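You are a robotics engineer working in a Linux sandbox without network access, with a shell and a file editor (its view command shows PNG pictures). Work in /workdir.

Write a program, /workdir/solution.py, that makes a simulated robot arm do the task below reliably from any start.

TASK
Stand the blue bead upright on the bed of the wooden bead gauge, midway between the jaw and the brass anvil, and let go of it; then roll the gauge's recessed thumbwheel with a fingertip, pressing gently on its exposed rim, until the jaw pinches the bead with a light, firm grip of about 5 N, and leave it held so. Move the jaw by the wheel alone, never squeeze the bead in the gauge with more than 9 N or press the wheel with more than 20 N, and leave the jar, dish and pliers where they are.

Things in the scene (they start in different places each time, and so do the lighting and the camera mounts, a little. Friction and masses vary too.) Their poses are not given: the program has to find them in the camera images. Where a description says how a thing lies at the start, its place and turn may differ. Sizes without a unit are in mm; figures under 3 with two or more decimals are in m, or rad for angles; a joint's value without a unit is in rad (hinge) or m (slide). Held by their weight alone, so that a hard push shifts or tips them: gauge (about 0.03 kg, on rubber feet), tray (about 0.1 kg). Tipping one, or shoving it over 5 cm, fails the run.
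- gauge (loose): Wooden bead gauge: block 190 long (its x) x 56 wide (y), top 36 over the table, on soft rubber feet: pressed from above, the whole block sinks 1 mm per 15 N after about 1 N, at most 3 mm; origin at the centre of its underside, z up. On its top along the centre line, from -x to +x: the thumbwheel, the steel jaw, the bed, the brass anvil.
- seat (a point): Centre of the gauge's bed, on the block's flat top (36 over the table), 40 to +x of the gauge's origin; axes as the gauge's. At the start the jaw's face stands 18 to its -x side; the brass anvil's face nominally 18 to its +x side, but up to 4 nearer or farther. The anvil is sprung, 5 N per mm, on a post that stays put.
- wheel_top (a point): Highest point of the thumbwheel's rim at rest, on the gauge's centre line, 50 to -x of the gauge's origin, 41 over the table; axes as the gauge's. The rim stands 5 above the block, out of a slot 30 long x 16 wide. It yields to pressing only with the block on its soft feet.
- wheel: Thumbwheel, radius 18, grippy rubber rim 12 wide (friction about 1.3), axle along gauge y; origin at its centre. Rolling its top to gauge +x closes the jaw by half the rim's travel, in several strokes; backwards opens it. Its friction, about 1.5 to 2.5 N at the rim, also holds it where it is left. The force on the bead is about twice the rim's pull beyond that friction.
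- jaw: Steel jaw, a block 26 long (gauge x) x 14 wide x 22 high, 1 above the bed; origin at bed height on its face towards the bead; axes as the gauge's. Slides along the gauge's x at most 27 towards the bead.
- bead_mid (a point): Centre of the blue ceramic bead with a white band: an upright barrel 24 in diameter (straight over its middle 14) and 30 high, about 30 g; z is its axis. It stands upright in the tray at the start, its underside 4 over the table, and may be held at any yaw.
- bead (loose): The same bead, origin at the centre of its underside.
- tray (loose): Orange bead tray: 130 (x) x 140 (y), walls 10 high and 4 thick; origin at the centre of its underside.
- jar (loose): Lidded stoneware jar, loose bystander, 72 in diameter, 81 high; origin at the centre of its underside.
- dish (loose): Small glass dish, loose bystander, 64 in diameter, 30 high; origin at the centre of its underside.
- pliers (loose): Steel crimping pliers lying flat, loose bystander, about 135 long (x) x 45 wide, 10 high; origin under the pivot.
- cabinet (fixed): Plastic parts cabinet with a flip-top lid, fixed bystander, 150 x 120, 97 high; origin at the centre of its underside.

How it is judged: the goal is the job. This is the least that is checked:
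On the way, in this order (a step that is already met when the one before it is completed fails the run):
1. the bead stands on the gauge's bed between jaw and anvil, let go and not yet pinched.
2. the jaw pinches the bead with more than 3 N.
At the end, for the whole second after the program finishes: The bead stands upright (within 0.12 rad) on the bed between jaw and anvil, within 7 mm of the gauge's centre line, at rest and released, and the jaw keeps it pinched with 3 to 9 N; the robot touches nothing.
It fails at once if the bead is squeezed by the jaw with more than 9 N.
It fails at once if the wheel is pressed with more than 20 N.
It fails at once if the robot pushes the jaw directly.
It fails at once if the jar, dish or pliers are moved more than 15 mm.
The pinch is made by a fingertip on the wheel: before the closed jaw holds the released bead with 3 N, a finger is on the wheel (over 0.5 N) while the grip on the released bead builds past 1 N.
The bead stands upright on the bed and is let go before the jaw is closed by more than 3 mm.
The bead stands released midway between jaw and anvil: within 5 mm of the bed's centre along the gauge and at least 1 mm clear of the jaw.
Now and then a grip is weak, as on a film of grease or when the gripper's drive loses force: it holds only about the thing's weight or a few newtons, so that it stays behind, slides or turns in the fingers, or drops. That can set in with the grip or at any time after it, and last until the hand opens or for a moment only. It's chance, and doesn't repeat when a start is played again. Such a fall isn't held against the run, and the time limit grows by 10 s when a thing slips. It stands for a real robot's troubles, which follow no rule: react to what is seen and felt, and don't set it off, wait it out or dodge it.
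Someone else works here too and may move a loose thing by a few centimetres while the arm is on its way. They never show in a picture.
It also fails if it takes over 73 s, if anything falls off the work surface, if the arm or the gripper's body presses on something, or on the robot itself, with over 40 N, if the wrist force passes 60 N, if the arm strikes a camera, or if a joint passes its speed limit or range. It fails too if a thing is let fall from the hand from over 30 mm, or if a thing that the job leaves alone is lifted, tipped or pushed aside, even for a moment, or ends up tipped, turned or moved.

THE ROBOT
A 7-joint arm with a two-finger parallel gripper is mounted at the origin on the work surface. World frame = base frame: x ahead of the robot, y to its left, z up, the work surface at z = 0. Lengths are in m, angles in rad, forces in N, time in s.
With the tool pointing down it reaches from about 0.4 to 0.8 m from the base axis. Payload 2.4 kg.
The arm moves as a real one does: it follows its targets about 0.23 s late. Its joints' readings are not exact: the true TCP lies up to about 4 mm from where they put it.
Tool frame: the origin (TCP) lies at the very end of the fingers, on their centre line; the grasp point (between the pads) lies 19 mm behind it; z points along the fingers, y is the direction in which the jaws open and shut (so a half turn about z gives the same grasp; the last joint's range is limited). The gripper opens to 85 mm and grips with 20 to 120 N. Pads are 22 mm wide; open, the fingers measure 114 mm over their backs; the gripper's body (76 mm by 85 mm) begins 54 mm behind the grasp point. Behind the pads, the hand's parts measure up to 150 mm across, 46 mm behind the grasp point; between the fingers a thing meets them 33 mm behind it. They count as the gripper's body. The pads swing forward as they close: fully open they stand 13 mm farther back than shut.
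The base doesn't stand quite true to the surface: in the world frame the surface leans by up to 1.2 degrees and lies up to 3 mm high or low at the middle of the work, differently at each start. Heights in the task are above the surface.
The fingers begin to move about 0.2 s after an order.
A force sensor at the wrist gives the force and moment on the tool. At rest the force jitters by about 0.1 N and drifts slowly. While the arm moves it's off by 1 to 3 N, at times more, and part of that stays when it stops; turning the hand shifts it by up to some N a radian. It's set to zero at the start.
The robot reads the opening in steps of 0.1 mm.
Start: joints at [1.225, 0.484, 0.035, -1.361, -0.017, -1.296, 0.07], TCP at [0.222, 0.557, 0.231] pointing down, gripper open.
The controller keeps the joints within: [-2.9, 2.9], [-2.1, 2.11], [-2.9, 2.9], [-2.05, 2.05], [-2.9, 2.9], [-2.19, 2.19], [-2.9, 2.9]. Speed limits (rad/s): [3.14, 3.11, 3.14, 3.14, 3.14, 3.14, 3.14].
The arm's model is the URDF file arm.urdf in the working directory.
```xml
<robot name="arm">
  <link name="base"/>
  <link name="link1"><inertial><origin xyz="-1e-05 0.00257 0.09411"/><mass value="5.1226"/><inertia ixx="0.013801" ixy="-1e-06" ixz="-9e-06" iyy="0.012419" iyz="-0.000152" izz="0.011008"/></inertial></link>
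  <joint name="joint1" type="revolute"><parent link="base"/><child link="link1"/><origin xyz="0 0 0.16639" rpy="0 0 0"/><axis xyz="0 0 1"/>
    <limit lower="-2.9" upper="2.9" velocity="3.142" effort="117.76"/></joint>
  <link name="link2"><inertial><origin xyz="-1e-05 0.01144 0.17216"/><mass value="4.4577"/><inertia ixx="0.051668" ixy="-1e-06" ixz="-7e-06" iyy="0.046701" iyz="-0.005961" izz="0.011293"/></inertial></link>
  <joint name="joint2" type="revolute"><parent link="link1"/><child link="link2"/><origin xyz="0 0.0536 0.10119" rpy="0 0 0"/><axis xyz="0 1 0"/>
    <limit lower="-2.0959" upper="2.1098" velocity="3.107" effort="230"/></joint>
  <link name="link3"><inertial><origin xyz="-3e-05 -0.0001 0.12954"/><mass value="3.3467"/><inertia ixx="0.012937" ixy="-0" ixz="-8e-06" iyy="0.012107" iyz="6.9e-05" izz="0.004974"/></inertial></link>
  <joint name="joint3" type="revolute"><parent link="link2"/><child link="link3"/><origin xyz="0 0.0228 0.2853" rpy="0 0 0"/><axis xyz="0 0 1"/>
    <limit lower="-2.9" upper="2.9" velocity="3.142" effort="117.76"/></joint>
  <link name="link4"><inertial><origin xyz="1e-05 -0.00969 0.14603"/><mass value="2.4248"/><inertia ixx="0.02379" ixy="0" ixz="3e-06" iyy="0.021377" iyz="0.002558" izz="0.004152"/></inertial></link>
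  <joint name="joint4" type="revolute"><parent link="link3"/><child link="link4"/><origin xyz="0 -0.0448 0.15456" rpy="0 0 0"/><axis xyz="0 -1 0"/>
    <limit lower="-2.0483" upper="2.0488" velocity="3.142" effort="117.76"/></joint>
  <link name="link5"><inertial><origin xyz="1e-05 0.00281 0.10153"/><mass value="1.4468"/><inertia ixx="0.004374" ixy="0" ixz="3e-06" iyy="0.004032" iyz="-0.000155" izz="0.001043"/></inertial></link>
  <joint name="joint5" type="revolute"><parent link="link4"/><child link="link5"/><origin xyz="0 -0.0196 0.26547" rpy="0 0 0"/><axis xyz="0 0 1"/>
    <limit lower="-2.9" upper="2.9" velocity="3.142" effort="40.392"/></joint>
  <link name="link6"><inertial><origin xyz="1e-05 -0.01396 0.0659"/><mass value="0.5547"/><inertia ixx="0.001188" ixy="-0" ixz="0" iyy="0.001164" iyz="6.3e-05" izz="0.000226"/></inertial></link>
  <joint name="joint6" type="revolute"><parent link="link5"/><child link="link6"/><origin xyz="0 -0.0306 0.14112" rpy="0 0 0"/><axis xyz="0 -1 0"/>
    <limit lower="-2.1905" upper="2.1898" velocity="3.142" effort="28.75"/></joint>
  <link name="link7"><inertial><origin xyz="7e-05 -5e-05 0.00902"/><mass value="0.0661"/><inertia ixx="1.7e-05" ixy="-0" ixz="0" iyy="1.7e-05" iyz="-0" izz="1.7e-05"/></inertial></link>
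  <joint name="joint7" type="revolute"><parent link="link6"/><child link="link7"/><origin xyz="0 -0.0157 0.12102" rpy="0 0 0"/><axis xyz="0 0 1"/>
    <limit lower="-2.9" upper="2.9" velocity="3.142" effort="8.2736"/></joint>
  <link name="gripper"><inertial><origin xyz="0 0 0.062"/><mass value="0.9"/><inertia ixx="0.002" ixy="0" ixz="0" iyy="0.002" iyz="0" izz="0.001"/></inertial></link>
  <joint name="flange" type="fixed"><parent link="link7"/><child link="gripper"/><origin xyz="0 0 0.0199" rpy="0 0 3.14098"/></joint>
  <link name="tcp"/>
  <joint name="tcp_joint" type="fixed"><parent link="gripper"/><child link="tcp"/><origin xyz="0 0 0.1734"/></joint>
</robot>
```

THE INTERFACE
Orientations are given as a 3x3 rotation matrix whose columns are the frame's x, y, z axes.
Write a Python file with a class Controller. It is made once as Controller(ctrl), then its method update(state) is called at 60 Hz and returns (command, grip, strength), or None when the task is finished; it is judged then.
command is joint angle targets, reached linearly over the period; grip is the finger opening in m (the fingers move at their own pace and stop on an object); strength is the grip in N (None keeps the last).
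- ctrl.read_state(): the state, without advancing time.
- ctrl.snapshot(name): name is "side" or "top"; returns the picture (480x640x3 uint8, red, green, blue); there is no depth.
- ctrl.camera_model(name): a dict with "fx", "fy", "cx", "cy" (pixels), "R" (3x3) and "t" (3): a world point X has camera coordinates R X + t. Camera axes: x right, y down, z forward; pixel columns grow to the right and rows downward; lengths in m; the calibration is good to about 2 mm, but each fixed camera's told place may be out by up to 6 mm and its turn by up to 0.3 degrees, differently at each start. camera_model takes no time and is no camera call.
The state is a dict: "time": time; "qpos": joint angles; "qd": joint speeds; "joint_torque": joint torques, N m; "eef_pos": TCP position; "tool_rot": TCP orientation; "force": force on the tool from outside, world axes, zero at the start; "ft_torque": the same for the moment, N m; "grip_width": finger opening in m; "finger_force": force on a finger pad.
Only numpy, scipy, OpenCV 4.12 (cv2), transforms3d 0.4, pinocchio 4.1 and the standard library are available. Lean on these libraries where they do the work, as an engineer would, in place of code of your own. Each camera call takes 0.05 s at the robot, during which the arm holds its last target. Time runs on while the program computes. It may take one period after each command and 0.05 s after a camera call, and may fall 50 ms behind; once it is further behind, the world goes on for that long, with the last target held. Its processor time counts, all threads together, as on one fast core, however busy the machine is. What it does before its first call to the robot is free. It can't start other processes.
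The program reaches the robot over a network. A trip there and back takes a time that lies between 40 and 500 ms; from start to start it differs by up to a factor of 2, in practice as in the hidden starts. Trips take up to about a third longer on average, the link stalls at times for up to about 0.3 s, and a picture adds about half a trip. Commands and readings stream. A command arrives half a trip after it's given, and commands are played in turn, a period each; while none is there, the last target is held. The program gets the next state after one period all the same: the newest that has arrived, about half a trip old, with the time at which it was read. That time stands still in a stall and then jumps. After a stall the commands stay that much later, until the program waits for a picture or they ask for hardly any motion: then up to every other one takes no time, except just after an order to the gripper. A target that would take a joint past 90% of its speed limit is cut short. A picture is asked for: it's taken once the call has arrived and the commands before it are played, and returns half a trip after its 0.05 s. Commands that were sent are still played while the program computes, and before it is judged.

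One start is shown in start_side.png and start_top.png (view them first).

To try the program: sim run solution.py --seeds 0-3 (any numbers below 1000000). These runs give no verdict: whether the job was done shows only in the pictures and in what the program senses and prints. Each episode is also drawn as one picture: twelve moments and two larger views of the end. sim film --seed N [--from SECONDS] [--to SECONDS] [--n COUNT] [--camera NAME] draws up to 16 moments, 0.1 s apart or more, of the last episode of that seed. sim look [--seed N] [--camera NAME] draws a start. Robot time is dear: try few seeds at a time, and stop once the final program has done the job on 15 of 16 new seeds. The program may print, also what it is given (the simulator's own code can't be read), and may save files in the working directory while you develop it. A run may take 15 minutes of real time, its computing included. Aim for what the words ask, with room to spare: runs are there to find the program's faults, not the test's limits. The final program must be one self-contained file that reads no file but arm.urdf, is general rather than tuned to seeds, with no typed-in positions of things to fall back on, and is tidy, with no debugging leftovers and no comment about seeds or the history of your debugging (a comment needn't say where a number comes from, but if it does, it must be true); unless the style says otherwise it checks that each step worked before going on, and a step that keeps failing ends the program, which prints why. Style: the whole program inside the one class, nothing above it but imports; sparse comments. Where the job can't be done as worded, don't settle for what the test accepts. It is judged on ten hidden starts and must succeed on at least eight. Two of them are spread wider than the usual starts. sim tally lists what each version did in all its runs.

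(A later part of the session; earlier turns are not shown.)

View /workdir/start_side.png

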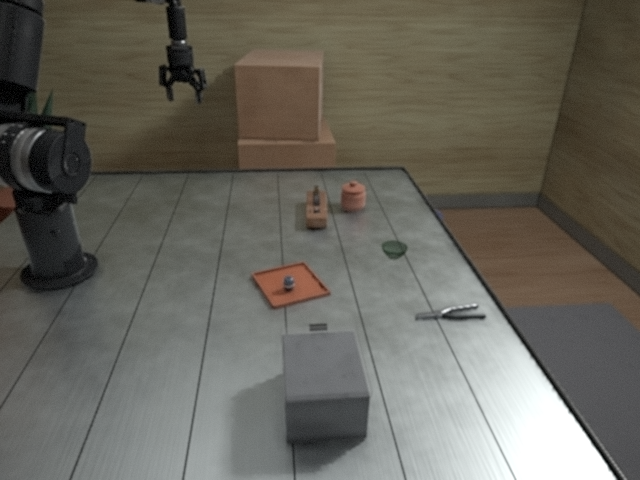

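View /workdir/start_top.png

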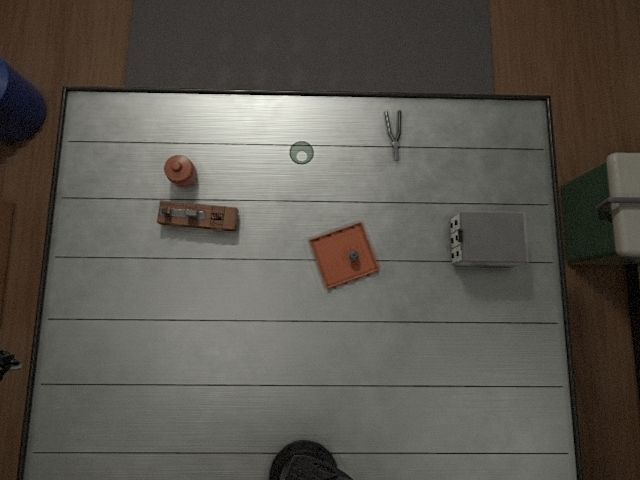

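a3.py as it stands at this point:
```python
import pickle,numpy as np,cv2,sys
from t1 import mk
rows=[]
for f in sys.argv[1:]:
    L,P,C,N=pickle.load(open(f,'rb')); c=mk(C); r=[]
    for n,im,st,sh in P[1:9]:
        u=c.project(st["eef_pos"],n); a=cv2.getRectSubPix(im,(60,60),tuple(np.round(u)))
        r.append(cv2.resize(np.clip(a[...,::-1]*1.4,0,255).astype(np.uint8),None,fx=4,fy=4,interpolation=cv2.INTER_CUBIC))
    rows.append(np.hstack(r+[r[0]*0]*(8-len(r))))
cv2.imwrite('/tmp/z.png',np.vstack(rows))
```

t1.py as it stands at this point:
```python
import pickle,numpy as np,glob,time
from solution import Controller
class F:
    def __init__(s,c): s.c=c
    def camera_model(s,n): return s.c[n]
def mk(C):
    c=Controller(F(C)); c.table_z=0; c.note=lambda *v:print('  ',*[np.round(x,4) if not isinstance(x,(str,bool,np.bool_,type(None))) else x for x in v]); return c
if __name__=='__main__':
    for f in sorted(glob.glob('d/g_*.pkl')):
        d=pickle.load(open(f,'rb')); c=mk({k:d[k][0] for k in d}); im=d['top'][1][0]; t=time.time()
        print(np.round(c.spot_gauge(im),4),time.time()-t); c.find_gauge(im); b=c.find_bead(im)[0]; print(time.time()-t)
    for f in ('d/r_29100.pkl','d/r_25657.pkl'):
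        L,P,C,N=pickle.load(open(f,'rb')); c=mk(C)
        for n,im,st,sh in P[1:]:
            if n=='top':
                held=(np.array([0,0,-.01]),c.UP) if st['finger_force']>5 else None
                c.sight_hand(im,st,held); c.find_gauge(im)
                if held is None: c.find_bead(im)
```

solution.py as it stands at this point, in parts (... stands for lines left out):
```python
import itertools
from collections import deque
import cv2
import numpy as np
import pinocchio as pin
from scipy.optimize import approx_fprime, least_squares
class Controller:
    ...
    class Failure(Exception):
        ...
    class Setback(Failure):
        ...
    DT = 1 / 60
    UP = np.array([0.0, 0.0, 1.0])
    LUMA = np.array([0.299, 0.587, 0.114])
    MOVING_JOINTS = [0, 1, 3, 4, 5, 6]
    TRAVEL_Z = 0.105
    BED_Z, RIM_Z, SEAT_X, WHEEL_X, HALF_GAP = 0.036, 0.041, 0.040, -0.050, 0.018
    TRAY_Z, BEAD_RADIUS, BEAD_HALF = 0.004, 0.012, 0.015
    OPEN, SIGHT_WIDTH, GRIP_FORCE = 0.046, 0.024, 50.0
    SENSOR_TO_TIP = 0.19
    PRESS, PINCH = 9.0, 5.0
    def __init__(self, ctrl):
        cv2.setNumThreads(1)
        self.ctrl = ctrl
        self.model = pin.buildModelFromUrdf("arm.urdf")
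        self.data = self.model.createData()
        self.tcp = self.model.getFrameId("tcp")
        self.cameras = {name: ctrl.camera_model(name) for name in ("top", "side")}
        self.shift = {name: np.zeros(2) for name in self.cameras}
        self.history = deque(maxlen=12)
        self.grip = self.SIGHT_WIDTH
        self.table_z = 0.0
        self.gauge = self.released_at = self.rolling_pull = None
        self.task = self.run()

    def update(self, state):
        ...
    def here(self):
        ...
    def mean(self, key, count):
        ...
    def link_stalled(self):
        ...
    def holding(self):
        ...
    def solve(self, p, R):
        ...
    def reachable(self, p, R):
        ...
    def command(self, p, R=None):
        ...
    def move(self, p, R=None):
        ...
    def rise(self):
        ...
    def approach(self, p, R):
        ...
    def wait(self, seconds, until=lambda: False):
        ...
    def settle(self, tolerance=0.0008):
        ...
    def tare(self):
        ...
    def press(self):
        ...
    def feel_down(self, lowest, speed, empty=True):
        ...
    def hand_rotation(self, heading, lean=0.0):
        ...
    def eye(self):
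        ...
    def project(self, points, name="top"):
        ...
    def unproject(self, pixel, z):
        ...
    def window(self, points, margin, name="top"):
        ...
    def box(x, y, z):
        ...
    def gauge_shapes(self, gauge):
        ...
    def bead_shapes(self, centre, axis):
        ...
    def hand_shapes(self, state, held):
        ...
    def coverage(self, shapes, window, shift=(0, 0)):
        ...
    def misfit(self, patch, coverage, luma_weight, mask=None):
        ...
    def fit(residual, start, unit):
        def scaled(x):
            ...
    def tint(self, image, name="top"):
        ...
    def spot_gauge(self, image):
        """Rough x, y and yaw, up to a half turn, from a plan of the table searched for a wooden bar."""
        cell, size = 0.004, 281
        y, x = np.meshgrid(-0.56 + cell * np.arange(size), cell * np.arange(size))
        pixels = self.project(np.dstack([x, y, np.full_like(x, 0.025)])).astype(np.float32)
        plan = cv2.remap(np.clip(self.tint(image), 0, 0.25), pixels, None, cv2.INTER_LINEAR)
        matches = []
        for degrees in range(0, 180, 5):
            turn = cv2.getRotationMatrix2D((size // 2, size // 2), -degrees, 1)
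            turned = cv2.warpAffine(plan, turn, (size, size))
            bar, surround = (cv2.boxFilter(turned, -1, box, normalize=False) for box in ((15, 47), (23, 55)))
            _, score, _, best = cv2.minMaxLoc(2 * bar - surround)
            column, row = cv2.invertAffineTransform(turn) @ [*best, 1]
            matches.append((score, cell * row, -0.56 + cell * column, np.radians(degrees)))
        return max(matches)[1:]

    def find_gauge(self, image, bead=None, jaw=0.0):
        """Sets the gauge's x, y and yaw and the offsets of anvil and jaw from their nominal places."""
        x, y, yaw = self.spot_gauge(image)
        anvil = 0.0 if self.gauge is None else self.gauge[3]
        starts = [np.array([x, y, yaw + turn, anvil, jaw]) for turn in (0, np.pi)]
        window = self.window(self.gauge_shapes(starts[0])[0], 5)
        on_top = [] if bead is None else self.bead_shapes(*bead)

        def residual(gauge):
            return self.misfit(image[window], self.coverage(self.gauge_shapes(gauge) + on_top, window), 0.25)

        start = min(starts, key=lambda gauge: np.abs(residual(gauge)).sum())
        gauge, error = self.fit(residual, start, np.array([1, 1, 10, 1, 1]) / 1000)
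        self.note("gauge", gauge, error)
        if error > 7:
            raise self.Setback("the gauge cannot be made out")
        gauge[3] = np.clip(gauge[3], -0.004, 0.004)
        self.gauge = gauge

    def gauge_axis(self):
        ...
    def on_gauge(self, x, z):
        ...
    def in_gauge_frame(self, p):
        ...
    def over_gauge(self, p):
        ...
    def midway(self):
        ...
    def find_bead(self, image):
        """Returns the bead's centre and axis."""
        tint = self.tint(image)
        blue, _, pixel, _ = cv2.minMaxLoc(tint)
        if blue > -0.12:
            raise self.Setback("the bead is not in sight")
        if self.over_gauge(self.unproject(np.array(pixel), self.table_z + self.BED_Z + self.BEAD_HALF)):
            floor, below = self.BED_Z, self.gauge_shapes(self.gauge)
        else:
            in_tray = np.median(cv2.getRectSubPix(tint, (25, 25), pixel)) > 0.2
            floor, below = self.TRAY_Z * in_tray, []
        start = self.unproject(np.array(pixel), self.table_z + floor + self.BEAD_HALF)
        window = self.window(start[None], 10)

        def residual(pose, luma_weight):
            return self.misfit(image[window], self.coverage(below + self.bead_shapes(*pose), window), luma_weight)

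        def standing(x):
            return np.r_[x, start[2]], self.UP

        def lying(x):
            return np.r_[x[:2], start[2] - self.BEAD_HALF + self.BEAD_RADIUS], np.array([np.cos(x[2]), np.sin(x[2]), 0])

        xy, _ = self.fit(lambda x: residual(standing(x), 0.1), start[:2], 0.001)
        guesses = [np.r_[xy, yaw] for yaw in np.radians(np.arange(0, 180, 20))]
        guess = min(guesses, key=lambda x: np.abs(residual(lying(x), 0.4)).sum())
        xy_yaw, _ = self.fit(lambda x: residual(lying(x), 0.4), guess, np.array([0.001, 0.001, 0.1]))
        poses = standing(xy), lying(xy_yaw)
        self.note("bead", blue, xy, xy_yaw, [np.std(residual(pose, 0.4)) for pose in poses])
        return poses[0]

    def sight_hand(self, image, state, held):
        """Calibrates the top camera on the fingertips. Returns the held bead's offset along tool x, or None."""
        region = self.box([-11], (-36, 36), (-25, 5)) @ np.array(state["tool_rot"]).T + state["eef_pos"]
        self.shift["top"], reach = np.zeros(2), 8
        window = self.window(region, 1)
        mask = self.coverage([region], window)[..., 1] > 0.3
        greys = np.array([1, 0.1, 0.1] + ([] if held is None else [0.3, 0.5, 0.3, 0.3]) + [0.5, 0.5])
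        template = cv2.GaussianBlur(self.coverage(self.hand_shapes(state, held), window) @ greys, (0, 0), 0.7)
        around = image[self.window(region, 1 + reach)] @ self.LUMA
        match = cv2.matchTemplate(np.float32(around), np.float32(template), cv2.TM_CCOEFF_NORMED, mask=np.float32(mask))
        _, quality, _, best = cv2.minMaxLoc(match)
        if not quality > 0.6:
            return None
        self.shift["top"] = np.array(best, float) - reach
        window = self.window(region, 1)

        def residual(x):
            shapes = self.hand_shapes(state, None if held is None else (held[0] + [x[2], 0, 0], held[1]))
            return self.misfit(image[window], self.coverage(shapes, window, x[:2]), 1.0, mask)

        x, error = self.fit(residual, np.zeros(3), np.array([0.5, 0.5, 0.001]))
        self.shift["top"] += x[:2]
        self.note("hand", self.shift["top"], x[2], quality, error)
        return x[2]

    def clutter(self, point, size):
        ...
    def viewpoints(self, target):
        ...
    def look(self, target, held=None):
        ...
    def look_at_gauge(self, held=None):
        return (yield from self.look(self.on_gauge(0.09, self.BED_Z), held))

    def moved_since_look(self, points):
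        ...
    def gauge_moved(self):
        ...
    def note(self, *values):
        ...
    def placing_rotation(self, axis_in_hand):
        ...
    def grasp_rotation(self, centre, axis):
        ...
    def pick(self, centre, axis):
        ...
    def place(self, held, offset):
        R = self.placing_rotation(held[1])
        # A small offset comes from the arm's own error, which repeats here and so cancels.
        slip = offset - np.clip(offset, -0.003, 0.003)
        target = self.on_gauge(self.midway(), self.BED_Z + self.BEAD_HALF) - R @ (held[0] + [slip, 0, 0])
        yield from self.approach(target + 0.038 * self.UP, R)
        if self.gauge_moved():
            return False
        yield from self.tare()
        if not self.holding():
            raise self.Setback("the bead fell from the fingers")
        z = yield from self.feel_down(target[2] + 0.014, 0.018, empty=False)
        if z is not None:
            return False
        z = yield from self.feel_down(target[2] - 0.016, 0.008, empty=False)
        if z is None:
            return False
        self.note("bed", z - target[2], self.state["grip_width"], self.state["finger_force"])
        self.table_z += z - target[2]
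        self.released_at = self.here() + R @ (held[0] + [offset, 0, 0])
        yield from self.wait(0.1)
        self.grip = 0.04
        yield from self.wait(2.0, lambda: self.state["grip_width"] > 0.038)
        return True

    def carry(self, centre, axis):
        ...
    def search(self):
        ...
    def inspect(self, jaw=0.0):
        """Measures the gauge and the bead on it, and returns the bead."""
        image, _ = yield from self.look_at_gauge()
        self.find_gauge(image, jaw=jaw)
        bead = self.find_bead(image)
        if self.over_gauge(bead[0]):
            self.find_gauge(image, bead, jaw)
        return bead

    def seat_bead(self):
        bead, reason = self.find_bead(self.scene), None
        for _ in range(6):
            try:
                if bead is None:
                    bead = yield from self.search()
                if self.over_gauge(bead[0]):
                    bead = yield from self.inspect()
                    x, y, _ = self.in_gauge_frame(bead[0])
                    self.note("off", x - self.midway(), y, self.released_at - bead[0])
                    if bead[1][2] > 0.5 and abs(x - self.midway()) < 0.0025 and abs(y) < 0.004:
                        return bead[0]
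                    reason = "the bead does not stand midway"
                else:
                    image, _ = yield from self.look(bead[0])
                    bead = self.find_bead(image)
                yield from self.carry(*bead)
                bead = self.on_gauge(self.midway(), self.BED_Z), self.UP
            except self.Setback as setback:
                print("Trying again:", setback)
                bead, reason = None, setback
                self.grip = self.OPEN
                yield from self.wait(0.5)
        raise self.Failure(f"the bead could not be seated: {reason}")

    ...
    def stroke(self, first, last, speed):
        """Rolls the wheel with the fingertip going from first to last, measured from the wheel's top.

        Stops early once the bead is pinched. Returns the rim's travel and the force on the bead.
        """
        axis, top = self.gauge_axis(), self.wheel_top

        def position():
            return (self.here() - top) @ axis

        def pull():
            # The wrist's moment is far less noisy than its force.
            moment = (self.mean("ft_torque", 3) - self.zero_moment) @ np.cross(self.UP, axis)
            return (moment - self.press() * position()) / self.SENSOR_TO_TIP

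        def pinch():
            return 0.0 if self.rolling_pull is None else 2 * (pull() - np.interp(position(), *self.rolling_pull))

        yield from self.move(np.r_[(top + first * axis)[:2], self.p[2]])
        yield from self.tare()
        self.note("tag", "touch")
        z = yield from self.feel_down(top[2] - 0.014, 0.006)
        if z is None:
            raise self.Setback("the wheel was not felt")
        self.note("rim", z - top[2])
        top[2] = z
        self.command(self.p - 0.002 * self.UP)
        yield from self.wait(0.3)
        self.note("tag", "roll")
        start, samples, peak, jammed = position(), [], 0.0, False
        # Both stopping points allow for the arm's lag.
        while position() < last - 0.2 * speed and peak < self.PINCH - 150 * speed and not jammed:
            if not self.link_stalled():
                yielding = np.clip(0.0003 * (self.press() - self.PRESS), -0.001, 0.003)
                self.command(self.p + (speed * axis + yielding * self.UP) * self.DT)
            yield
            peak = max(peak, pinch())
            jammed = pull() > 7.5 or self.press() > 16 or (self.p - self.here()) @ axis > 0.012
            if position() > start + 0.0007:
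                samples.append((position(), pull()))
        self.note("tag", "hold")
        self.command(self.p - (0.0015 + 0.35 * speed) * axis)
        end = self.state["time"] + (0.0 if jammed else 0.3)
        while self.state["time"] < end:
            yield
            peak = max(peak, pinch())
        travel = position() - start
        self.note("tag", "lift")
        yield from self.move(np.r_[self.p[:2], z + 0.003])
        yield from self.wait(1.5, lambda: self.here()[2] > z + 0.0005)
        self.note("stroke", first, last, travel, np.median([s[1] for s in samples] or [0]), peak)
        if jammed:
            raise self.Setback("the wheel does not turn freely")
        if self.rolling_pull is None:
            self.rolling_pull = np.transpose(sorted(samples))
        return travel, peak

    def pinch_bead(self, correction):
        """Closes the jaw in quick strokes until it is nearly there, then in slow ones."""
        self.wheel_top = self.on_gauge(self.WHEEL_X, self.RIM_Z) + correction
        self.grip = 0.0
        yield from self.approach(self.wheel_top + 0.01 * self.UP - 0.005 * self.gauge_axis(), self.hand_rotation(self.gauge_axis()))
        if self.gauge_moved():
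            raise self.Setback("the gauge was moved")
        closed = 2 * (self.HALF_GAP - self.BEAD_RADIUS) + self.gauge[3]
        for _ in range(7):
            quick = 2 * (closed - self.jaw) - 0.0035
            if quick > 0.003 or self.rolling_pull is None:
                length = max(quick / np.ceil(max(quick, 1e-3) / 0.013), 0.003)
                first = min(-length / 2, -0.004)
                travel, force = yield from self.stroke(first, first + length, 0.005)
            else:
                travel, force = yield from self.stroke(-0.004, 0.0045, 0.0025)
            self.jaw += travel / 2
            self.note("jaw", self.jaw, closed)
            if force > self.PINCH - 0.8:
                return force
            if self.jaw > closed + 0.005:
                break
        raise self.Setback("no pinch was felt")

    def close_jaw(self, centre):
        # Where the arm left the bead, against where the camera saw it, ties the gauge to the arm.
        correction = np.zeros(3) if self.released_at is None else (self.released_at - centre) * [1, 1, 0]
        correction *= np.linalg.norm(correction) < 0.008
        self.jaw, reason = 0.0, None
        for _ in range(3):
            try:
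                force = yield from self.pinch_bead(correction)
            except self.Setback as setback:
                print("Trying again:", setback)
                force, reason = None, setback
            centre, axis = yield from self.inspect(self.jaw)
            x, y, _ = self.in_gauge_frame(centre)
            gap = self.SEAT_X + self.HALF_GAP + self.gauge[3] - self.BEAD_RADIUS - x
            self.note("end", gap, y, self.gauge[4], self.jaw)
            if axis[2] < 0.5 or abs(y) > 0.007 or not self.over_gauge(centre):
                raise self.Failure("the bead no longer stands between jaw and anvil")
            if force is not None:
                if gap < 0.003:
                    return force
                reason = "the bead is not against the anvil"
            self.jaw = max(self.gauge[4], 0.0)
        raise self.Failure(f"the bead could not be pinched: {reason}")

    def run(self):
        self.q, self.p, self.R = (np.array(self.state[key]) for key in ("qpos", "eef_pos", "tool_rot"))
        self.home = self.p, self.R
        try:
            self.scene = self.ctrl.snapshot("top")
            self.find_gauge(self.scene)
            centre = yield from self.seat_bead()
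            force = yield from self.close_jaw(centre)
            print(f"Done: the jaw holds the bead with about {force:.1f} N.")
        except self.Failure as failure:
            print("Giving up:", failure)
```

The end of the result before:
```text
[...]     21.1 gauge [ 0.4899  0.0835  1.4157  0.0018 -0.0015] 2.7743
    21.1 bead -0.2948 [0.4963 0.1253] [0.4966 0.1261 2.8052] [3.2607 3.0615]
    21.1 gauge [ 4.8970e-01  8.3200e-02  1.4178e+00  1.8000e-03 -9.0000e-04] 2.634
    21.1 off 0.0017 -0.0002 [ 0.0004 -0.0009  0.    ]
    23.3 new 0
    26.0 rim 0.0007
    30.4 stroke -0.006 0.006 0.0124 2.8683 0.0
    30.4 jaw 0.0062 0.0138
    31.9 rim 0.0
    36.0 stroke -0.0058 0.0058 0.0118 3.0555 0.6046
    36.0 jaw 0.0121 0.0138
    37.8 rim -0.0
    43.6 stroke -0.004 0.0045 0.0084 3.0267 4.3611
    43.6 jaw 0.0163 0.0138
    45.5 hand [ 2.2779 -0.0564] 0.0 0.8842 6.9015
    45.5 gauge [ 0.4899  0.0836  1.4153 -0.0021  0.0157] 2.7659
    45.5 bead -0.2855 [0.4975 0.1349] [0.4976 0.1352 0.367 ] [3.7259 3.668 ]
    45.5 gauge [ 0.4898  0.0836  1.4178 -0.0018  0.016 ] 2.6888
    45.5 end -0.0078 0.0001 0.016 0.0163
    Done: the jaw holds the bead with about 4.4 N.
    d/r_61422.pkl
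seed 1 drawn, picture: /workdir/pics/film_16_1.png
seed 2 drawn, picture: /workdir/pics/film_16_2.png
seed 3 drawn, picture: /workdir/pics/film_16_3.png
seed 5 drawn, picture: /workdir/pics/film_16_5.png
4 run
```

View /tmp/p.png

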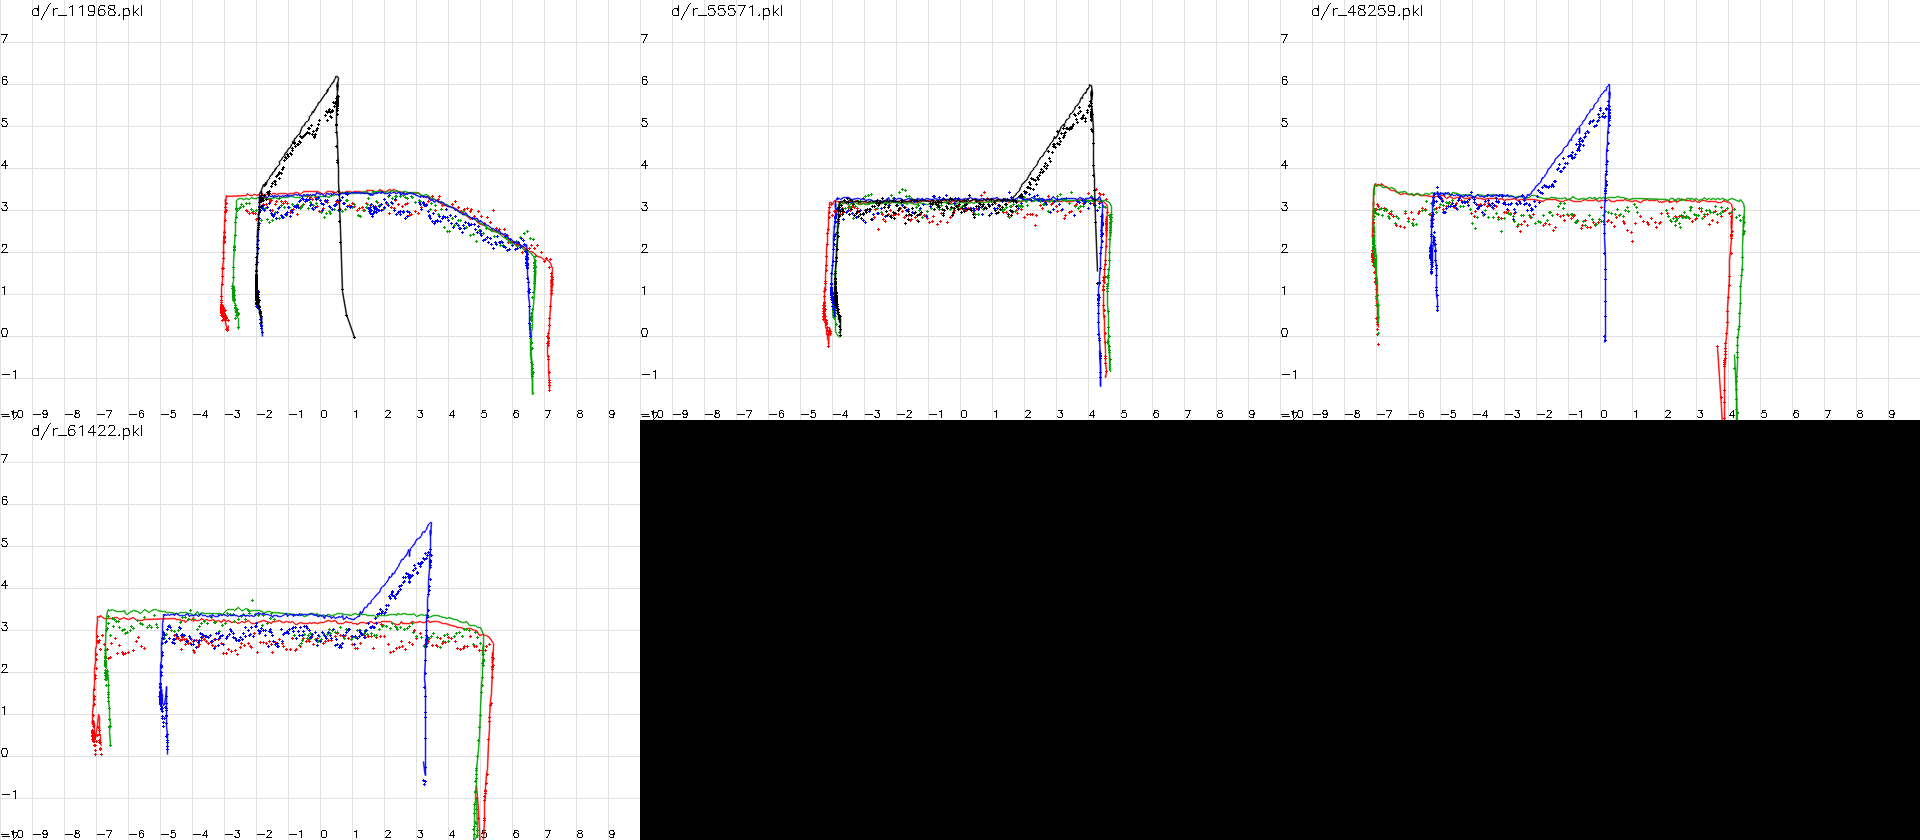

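```bash
cd /workdir; ls; cat > a3.py <<'E'
import pickle,numpy as np,cv2,sys
from t1 import mk
rows=[]
for f in sys.argv[1:]:
    L,P,C,N=pickle.load(open(f,'rb')); c=mk(C); r=[]
    for n,im,st,sh in [p for p in P[1:] if p[0]=='top'][:6]:
        u=c.project(st['eef_pos']); a=cv2.getRectSubPix(im,(100,80),tuple(np.round(u)+[22,0]))
        r.append(cv2.resize(np.clip(a[...,::-1]*1.4,0,255).astype(np.uint8),None,fx=3.2,fy=3.2,interpolation=cv2.INTER_CUBIC))
    rows.append(np.hstack(r+[r[0]*0]*(6-len(r))))
cv2.imwrite('/tmp/z.png',np.vstack(rows))
E
python3 a3.py d/r_11968.pkl d/r_55571.pkl d/r_48259.pkl d/r_61422.pkl
```

View /tmp/z.png

View /workdir/pics/film_16_2.png

```text
a1.py
a2.py
a3.py
a4.py
a5.py
a6.py
a7.py
arm.urdf
d
dev.py
exp1.py
grab.py
pics
plot.py
solution.py
start_side.png
start_top.png
t1.py
t2.py
v0.py
v1.py
v2.py
v3.py
v4.py
vis.py
wrap.txt
```

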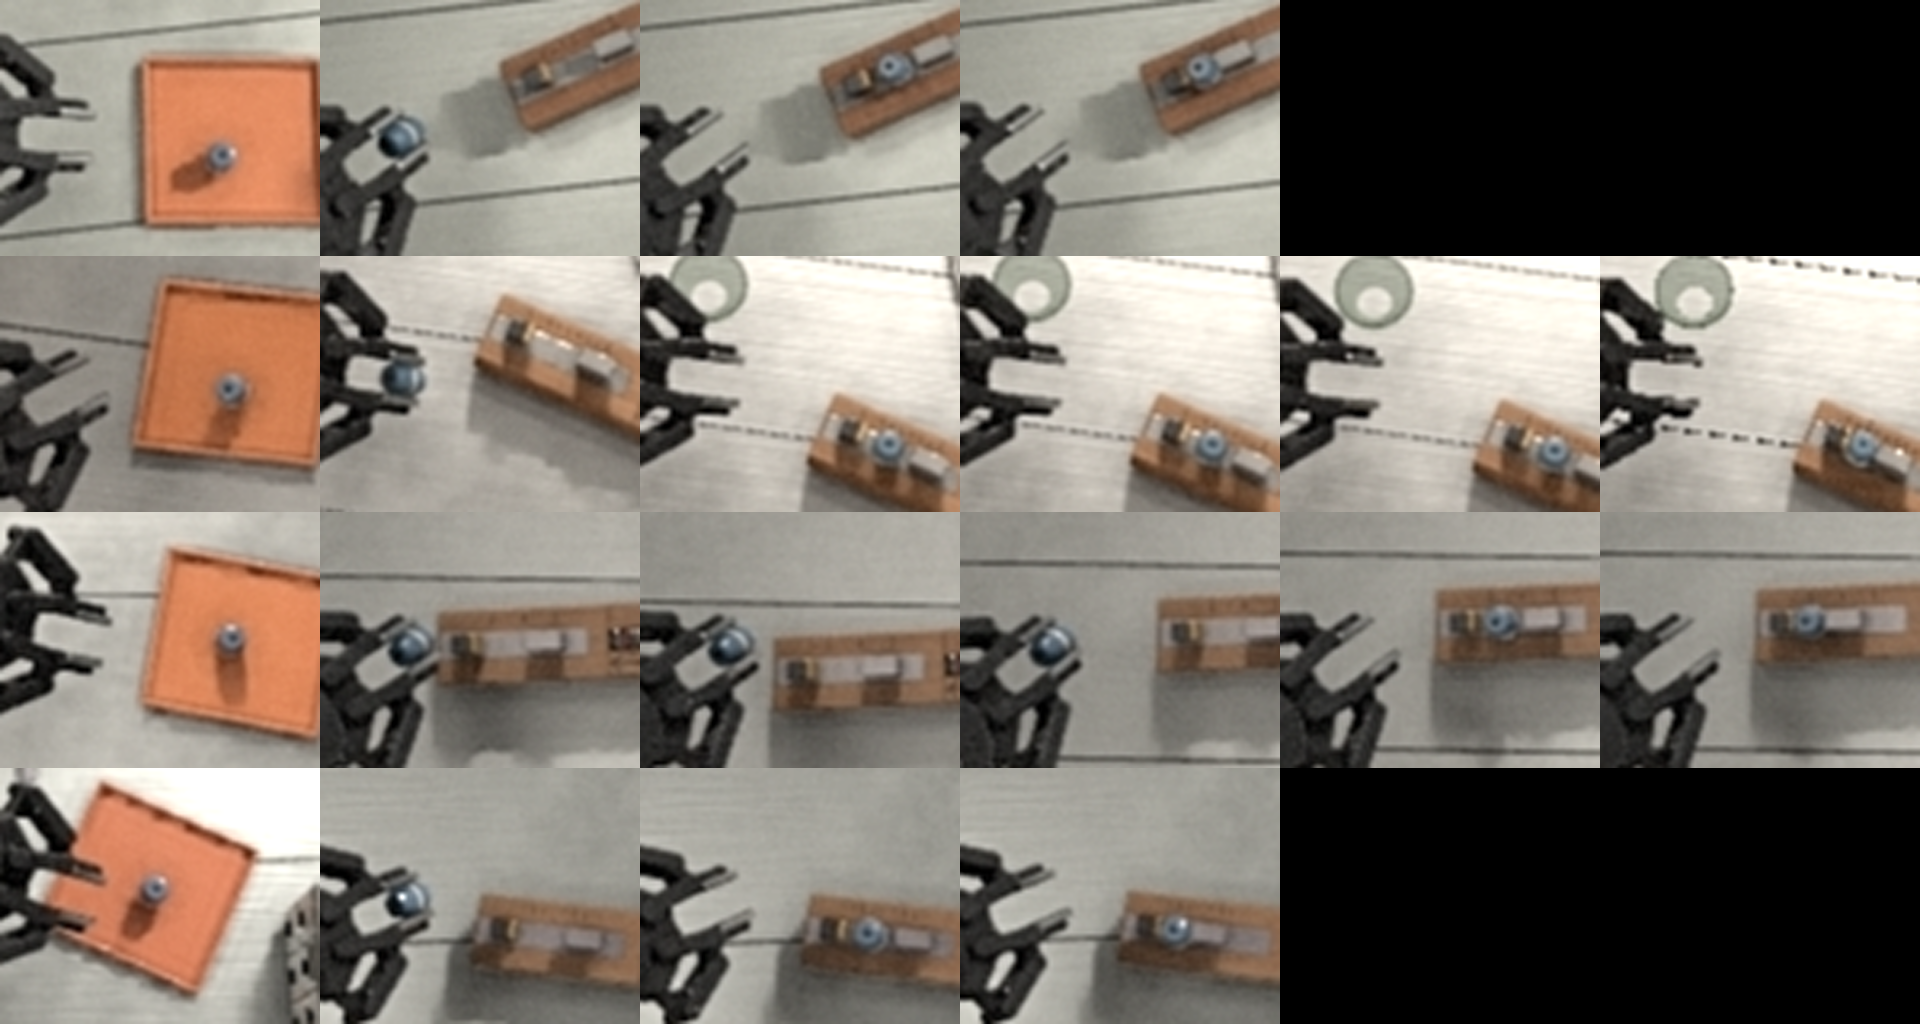

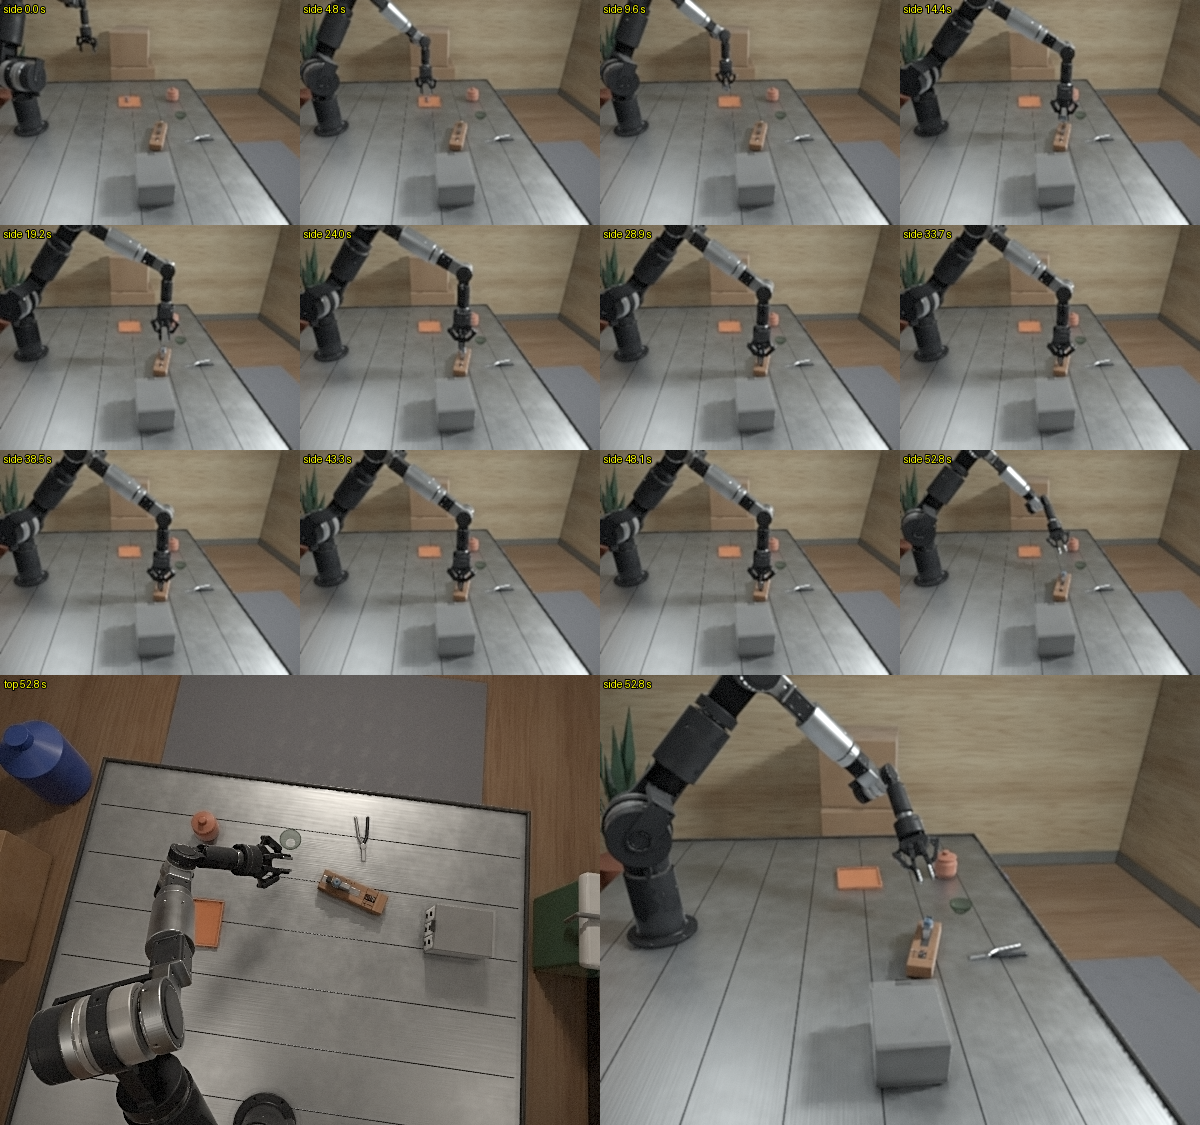

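```bash
cd /workdir; python3 - <<'E'
s=open('solution.py').read()
def rep(a,b):
    global s
    assert a in s,a
    s=s.replace(a,b)
rep('''        matches = []
        for degrees''','''        if self.gauge is not None:
            # Elsewhere, a tray half hidden by the arm could pass for the gauge.
            away = self.in_gauge_frame(np.dstack([x, y, x * 0]))
            plan *= (np.abs(away[..., 0]) < 0.16) & (np.abs(away[..., 1]) < 0.093)
        matches = []
        for degrees''')
rep('''    def find_gauge(self, image, bead=None, jaw=0.0):
        """Sets the gauge's x, y and yaw and the offsets of anvil and jaw from their nominal places."""
''','''    def find_gauge(self, image, bead=None, jaw=0.0):
        """Sets the gauge's x, y and yaw and the offsets of anvil and jaw from their nominal places."""
''')
rep('''        gauge, error = self.fit(residual, start, np.array([1, 1, 10, 1, 1]) / 1000)
''','''        # The anvil is only measured while no bead stands beside it.
        gauge, error = self.fit(residual, start, np.array([1, 1, 10, bead is None, 1]) / 1000)
''')
a=s.index('        xy, _ = self.fit(lambda x: residual(standing'); b=s.index('    def sight_hand')
s=s[:a]+'''        xy, _ = self.fit(lambda x: residual(standing(x), 0.1), start[:2], 0.001)
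        contrast, yaw = self.white_band(image, np.r_[xy, start[2]])
        self.note("bead", blue, xy, contrast, yaw)
        if contrast < 1.3:
            return standing(xy)
        pose, _ = self.fit(lambda x: residual(lying(x), 0.3), np.r_[xy, yaw], np.array([0.001, 0.001, 0.1]))
        self.note("lying", pose)
        return lying(pose)

    def white_band(self, image, centre):
        """Contrast and direction of the brightest stripe across the bead's middle, which shows that it lies."""
        along, across = np.mgrid[-12:13, -6:7] / 1000
        stripes = []
        for yaw in np.radians(np.arange(0, 180, 10)):
            points = centre + np.dstack([along, across, along * 0]) @ pin.exp3(yaw * self.UP).T
            luma = cv2.remap(image, np.float32(self.project(points)), None, cv2.INTER_LINEAR) @ self.LUMA
            dimmest, typical = np.percentile(luma, (20, 50), axis=1)
            stripes += [(dimmest[row] / (1 + max(typical[row - 6], typical[row + 6])), yaw) for row in range(8, 17)]
        return max(stripes)

'''+s[b:]
a=s.index('        greys = np.array([1, 0.1'); b=s.index('        if not quality > 0.6')
s=s[:a]+'''        layers = cv2.GaussianBlur(self.coverage(self.hand_shapes(state, held), window), (0, 0), 0.7)
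        around = np.float32(image[self.window(region, 1 + reach)] @ self.LUMA)
        matches = []
        for pad, bead in itertools.product((0.4, 0.7, 1.0), (0.35, 0.7)):
            greys = [1, 0.1, 0.1] + ([] if held is None else [bead] * 4) + [pad, pad]
            match = cv2.matchTemplate(around, np.float32(layers @ greys), cv2.TM_CCOEFF_NORMED, mask=np.float32(mask))
            matches.append(cv2.minMaxLoc(np.nan_to_num(match, posinf=0))[1::2])
        quality, best = max(matches)
'''+s[b:]
rep('if not quality > 0.6','if quality < 0.6')
rep('self.on_gauge(0.09, self.BED_Z), held','self.on_gauge(0.105, self.BED_Z), held')
rep('self.gauge = self.released_at = self.rolling_pull','self.gauge = self.rolling_pull')
rep('''        self.released_at = self.here() + R @ (held[0] + [offset, 0, 0])
''','')
rep(', y, self.released_at - bead[0])',', y)')
rep('''                        return bead[0]
''','''                        return
''')
rep('def pinch_bead(self, correction)','def pinch_bead(self)'); rep(' + correction\n','\n'); rep('pinch_bead(correction)','pinch_bead()')
a=s.index('    def close_jaw'); b=s.index('        self.jaw, reason = 0.0, None')
s=s[:a]+'    def close_jaw(self):\n'+s[b:]
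rep('centre = yield from self.seat_bead()','yield from self.seat_bead()'); rep('self.close_jaw(centre)','self.close_jaw()')
rep('''        self.find_gauge(image, jaw=jaw)
        bead = self.find_bead(image)
        if self.over_gauge(bead[0]):
            self.find_gauge(image, bead, jaw)
        return bead
''','''        self.find_gauge(image, self.find_bead(image), jaw)
        return self.find_bead(image)
''')
rep('''quick = 2 * (closed - self.jaw) - 0.0035
            if quick > 0.003 or self.rolling_pull is None:
                length = max(quick / np.ceil(max(quick, 1e-3) / 0.013), 0.003)
                first = min(-length / 2, -0.004)
                travel, force = yield from self.stroke(first, first + length, 0.005)
            else:
                travel, force = yield from self.stroke(-0.004, 0.0045, 0.0025)''','''quick = 2 * (closed - self.jaw) - 0.0025
            if quick > 0.003:
                length = quick / np.ceil(quick / 0.0135)
                first = min(-length / 2, -0.004) - 0.0005
                travel, force = yield from self.stroke(first, first + length, 0.006)
            else:
                travel, force = yield from self.stroke(-0.0045, 0.0045, 0.0025)''')
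rep('self.command(self.p - 0.002 * self.UP)','self.command(self.p - 0.002 * self.UP + 0.0012 * axis)')
open('solution.py','w').write(s)
t=open('t1.py').read()
t=t[:t.index("if __name__")]+'''if __name__=='__main__':
    import sys
    for f in sys.argv[1:] or sorted(glob.glob('d/r_*.pkl')):
        L,P,C,N=pickle.load(open(f,'rb')); c=mk(C); print(f); c.find_gauge(P[0][1]); c.find_bead(P[0][1])
        for n,im,st,sh in P[1:]:
            if n=='top':
                held=(np.array([0,0,-.01]),c.UP) if st['finger_force']>5 else None
                c.sight_hand(im,st,held)
                if held is None: c.find_bead(im)
                else: c.find_gauge(im)
'''
open('t1.py','w').write(t)
E
OMP_NUM_THREADS=1 python3 t1.py
cat > drop.txt <<'E'

Logged=Controller
class Controller(Logged):
    t_grasp=None
    def update(s,st):
        r=super().update(st)
        if r is None: return r
        if s.t_grasp is None and any(v[0]=='grasp' for t,v in s.N):
            s.t_grasp=st['time']; s.delay=0.7+1.4*(abs(s.eye()[0])*1e4%1); print('drop after',s.delay)
        if s.t_grasp is not None and s.delay<st['time']-s.t_grasp<s.delay+0.3: return r[0],0.03,r[2]
        return r
E
```

```text
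d/r_11968.pkl
   gauge [ 5.9350e-01  1.8650e-01  1.8845e+00  1.3000e-03 -7.0000e-04] 2.0973
   bead -0.345 [ 0.5363 -0.1941] 1.1533 2.4435
   hand [-0.973   2.5857] 0.0 0.852 5.557
   bead -0.3491 [ 0.5423 -0.1974] 1.1542 2.4435
   hand [-0.0345  1.2802] -0.0007 0.805 7.6289
   gauge [ 5.9650e-01  1.8630e-01  1.8844e+00  1.2000e-03 -5.0000e-04] 2.1601
   hand [-0.2313  1.3421] 0.0 0.8912 5.0194
   bead -0.2457 [0.5854 0.2232] 1.2186 0.6981
   hand [-0.0681  1.2805] 0.0 0.88 5.2921
   bead -0.2559 [0.5824 0.2302] 1.1796 1.5708
d/r_25657.pkl
   gauge [ 5.3520e-01 -5.5400e-02  1.2736e+00 -1.0000e-04 -3.0000e-04] 2.7746
   bead -0.3328 [0.5858 0.2701] 1.1866 1.0472
   hand [1.986  0.7785] 0.0 0.9451 4.5079
   bead -0.3283 [0.588  0.2751] 1.2265 0.6981
   hand [1.2294 1.9243] 0.0018 0.8947 8.0702
   gauge [ 5.4000e-01 -5.2500e-02  1.2739e+00 -1.0000e-04 -0.0000e+00] 2.8776
   hand [1.4213 2.0821] 0.0 0.9451 5.0927
   bead -0.2968 [ 0.5524 -0.0138] 1.183 2.7925
   hand [1.5371 2.0997] 0.0 0.9459 4.7569
   bead -0.2922 [ 0.5543 -0.006 ] 1.1201 2.9671
d/r_29100.pkl
   gauge [ 5.6930e-01 -2.2520e-01  1.2225e+00 -1.4000e-03 -2.0000e-04] 2.7419
   bead -0.3396 [0.57   0.0996] 1.082 1.7453
   hand [ 1.6076 -0.4545] 0.0 0.883 4.7938
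   bead -0.3356 [0.569  0.1036] 1.1086 0.1745
   hand [1.4773 0.4038] -0.0007 0.8883 6.5766
   gauge [ 5.7020e-01 -2.2180e-01  1.2226e+00 -1.1000e-03 -5.0000e-04] 2.9209
   hand [1.5968 0.3372] 0.0 0.9245 5.8769
   bead -0.3255 [ 0.5833 -0.1843] 1.1894 2.9671
d/r_48259.pkl
   gauge [4.5940e-01 2.0760e-01 1.6305e+00 9.0000e-04 1.0000e-03] 2.3891
   bead -0.3224 [ 0.6089 -0.2431] 1.2003 2.618
   hand [2.8982 0.7241] 0.0 0.9317 6.2025
   bead -0.33 [ 0.6107 -0.2361] 1.1775 2.618
   gauge [4.4680e-01 2.2930e-01 1.6286e+00 9.0000e-04 4.0000e-04] 3.0568
   hand [ 3.0925 -0.0498] -0.0002 0.6697 10.0809
   gauge [4.4650e-01 2.3670e-01 1.6295e+00 1.0000e-03 2.0000e-04] 2.6801
   hand [ 3.1662 -0.4487] -0.0001 0.744 8.8528
   gauge [4.4550e-01 2.3650e-01 1.6282e+00 1.2000e-03 8.0000e-04] 2.3804
   hand [ 3.0851 -0.3148] 0.0 0.9358 3.9065
   bead -0.2835 [0.4426 0.2782] 1.2518 1.2217
   hand [ 3.1817 -0.3566] 0.0 0.9306 4.0625
   bead -0.2616 [0.4427 0.2849] 1.2598 1.9199
d/r_55571.pkl
   gauge [ 6.117e-01 -1.416e-01  1.276e+00  2.400e-03 -4.000e-04] 3.3203
   bead -0.3514 [0.4758 0.2704] 1.271 0.8727
   hand [ 1.0345 -1.8064] 0.0 0.8209 6.0926
   bead -0.3513 [0.471  0.2721] 1.2373 1.0472
   hand [ 1.1667 -0.4931] 0.0011 0.846 9.5135
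   gauge [ 6.2660e-01 -1.4790e-01  1.2776e+00  2.6000e-03 -1.0000e-04] 3.7312
   hand [ 1.447  -0.7649] 0.0 0.9047 8.0822
   bead -0.3051 [ 0.6375 -0.108 ] 1.1916 0.1745
   hand [ 1.64   -0.7875] 0.0 0.9086 7.8941
   bead -0.2999 [ 0.6372 -0.1077] 1.2028 2.9671
   hand [ 1.4979 -0.5344] 0.0 0.8815 8.1171
   bead -0.3064 [ 0.6381 -0.1078] 1.257 0.1745
   hand [ 1.4019 -0.4989] 0.0 0.8305 11.4991
   bead -0.3317 [ 0.6419 -0.0992] 1.0334 2.7925
d/r_61422.pkl
   gauge [ 4.8970e-01  7.7900e-02  1.4142e+00  2.3000e-03 -9.0000e-04] 2.1421
   bead -0.3222 [ 0.6193 -0.2559] 1.1425 2.4435
   hand [1.3281 1.5766] 0.0 0.7633 9.3265
   bead -0.3251 [ 0.6235 -0.2529] 1.1274 2.2689
   hand [ 2.113  -0.1212] -0.0005 0.7583 11.1559
   gauge [ 4.8960e-01  8.3100e-02  1.4158e+00  2.5000e-03 -9.0000e-04] 2.6634
   hand [ 2.1045 -0.0752] 0.0 0.9006 6.63
   bead -0.2948 [0.4963 0.1253] 1.1605 0.0
   hand [ 2.2779 -0.0564] 0.0 0.8963 6.9015
   bead -0.2855 [0.4975 0.1351] 1.1825 2.4435
```

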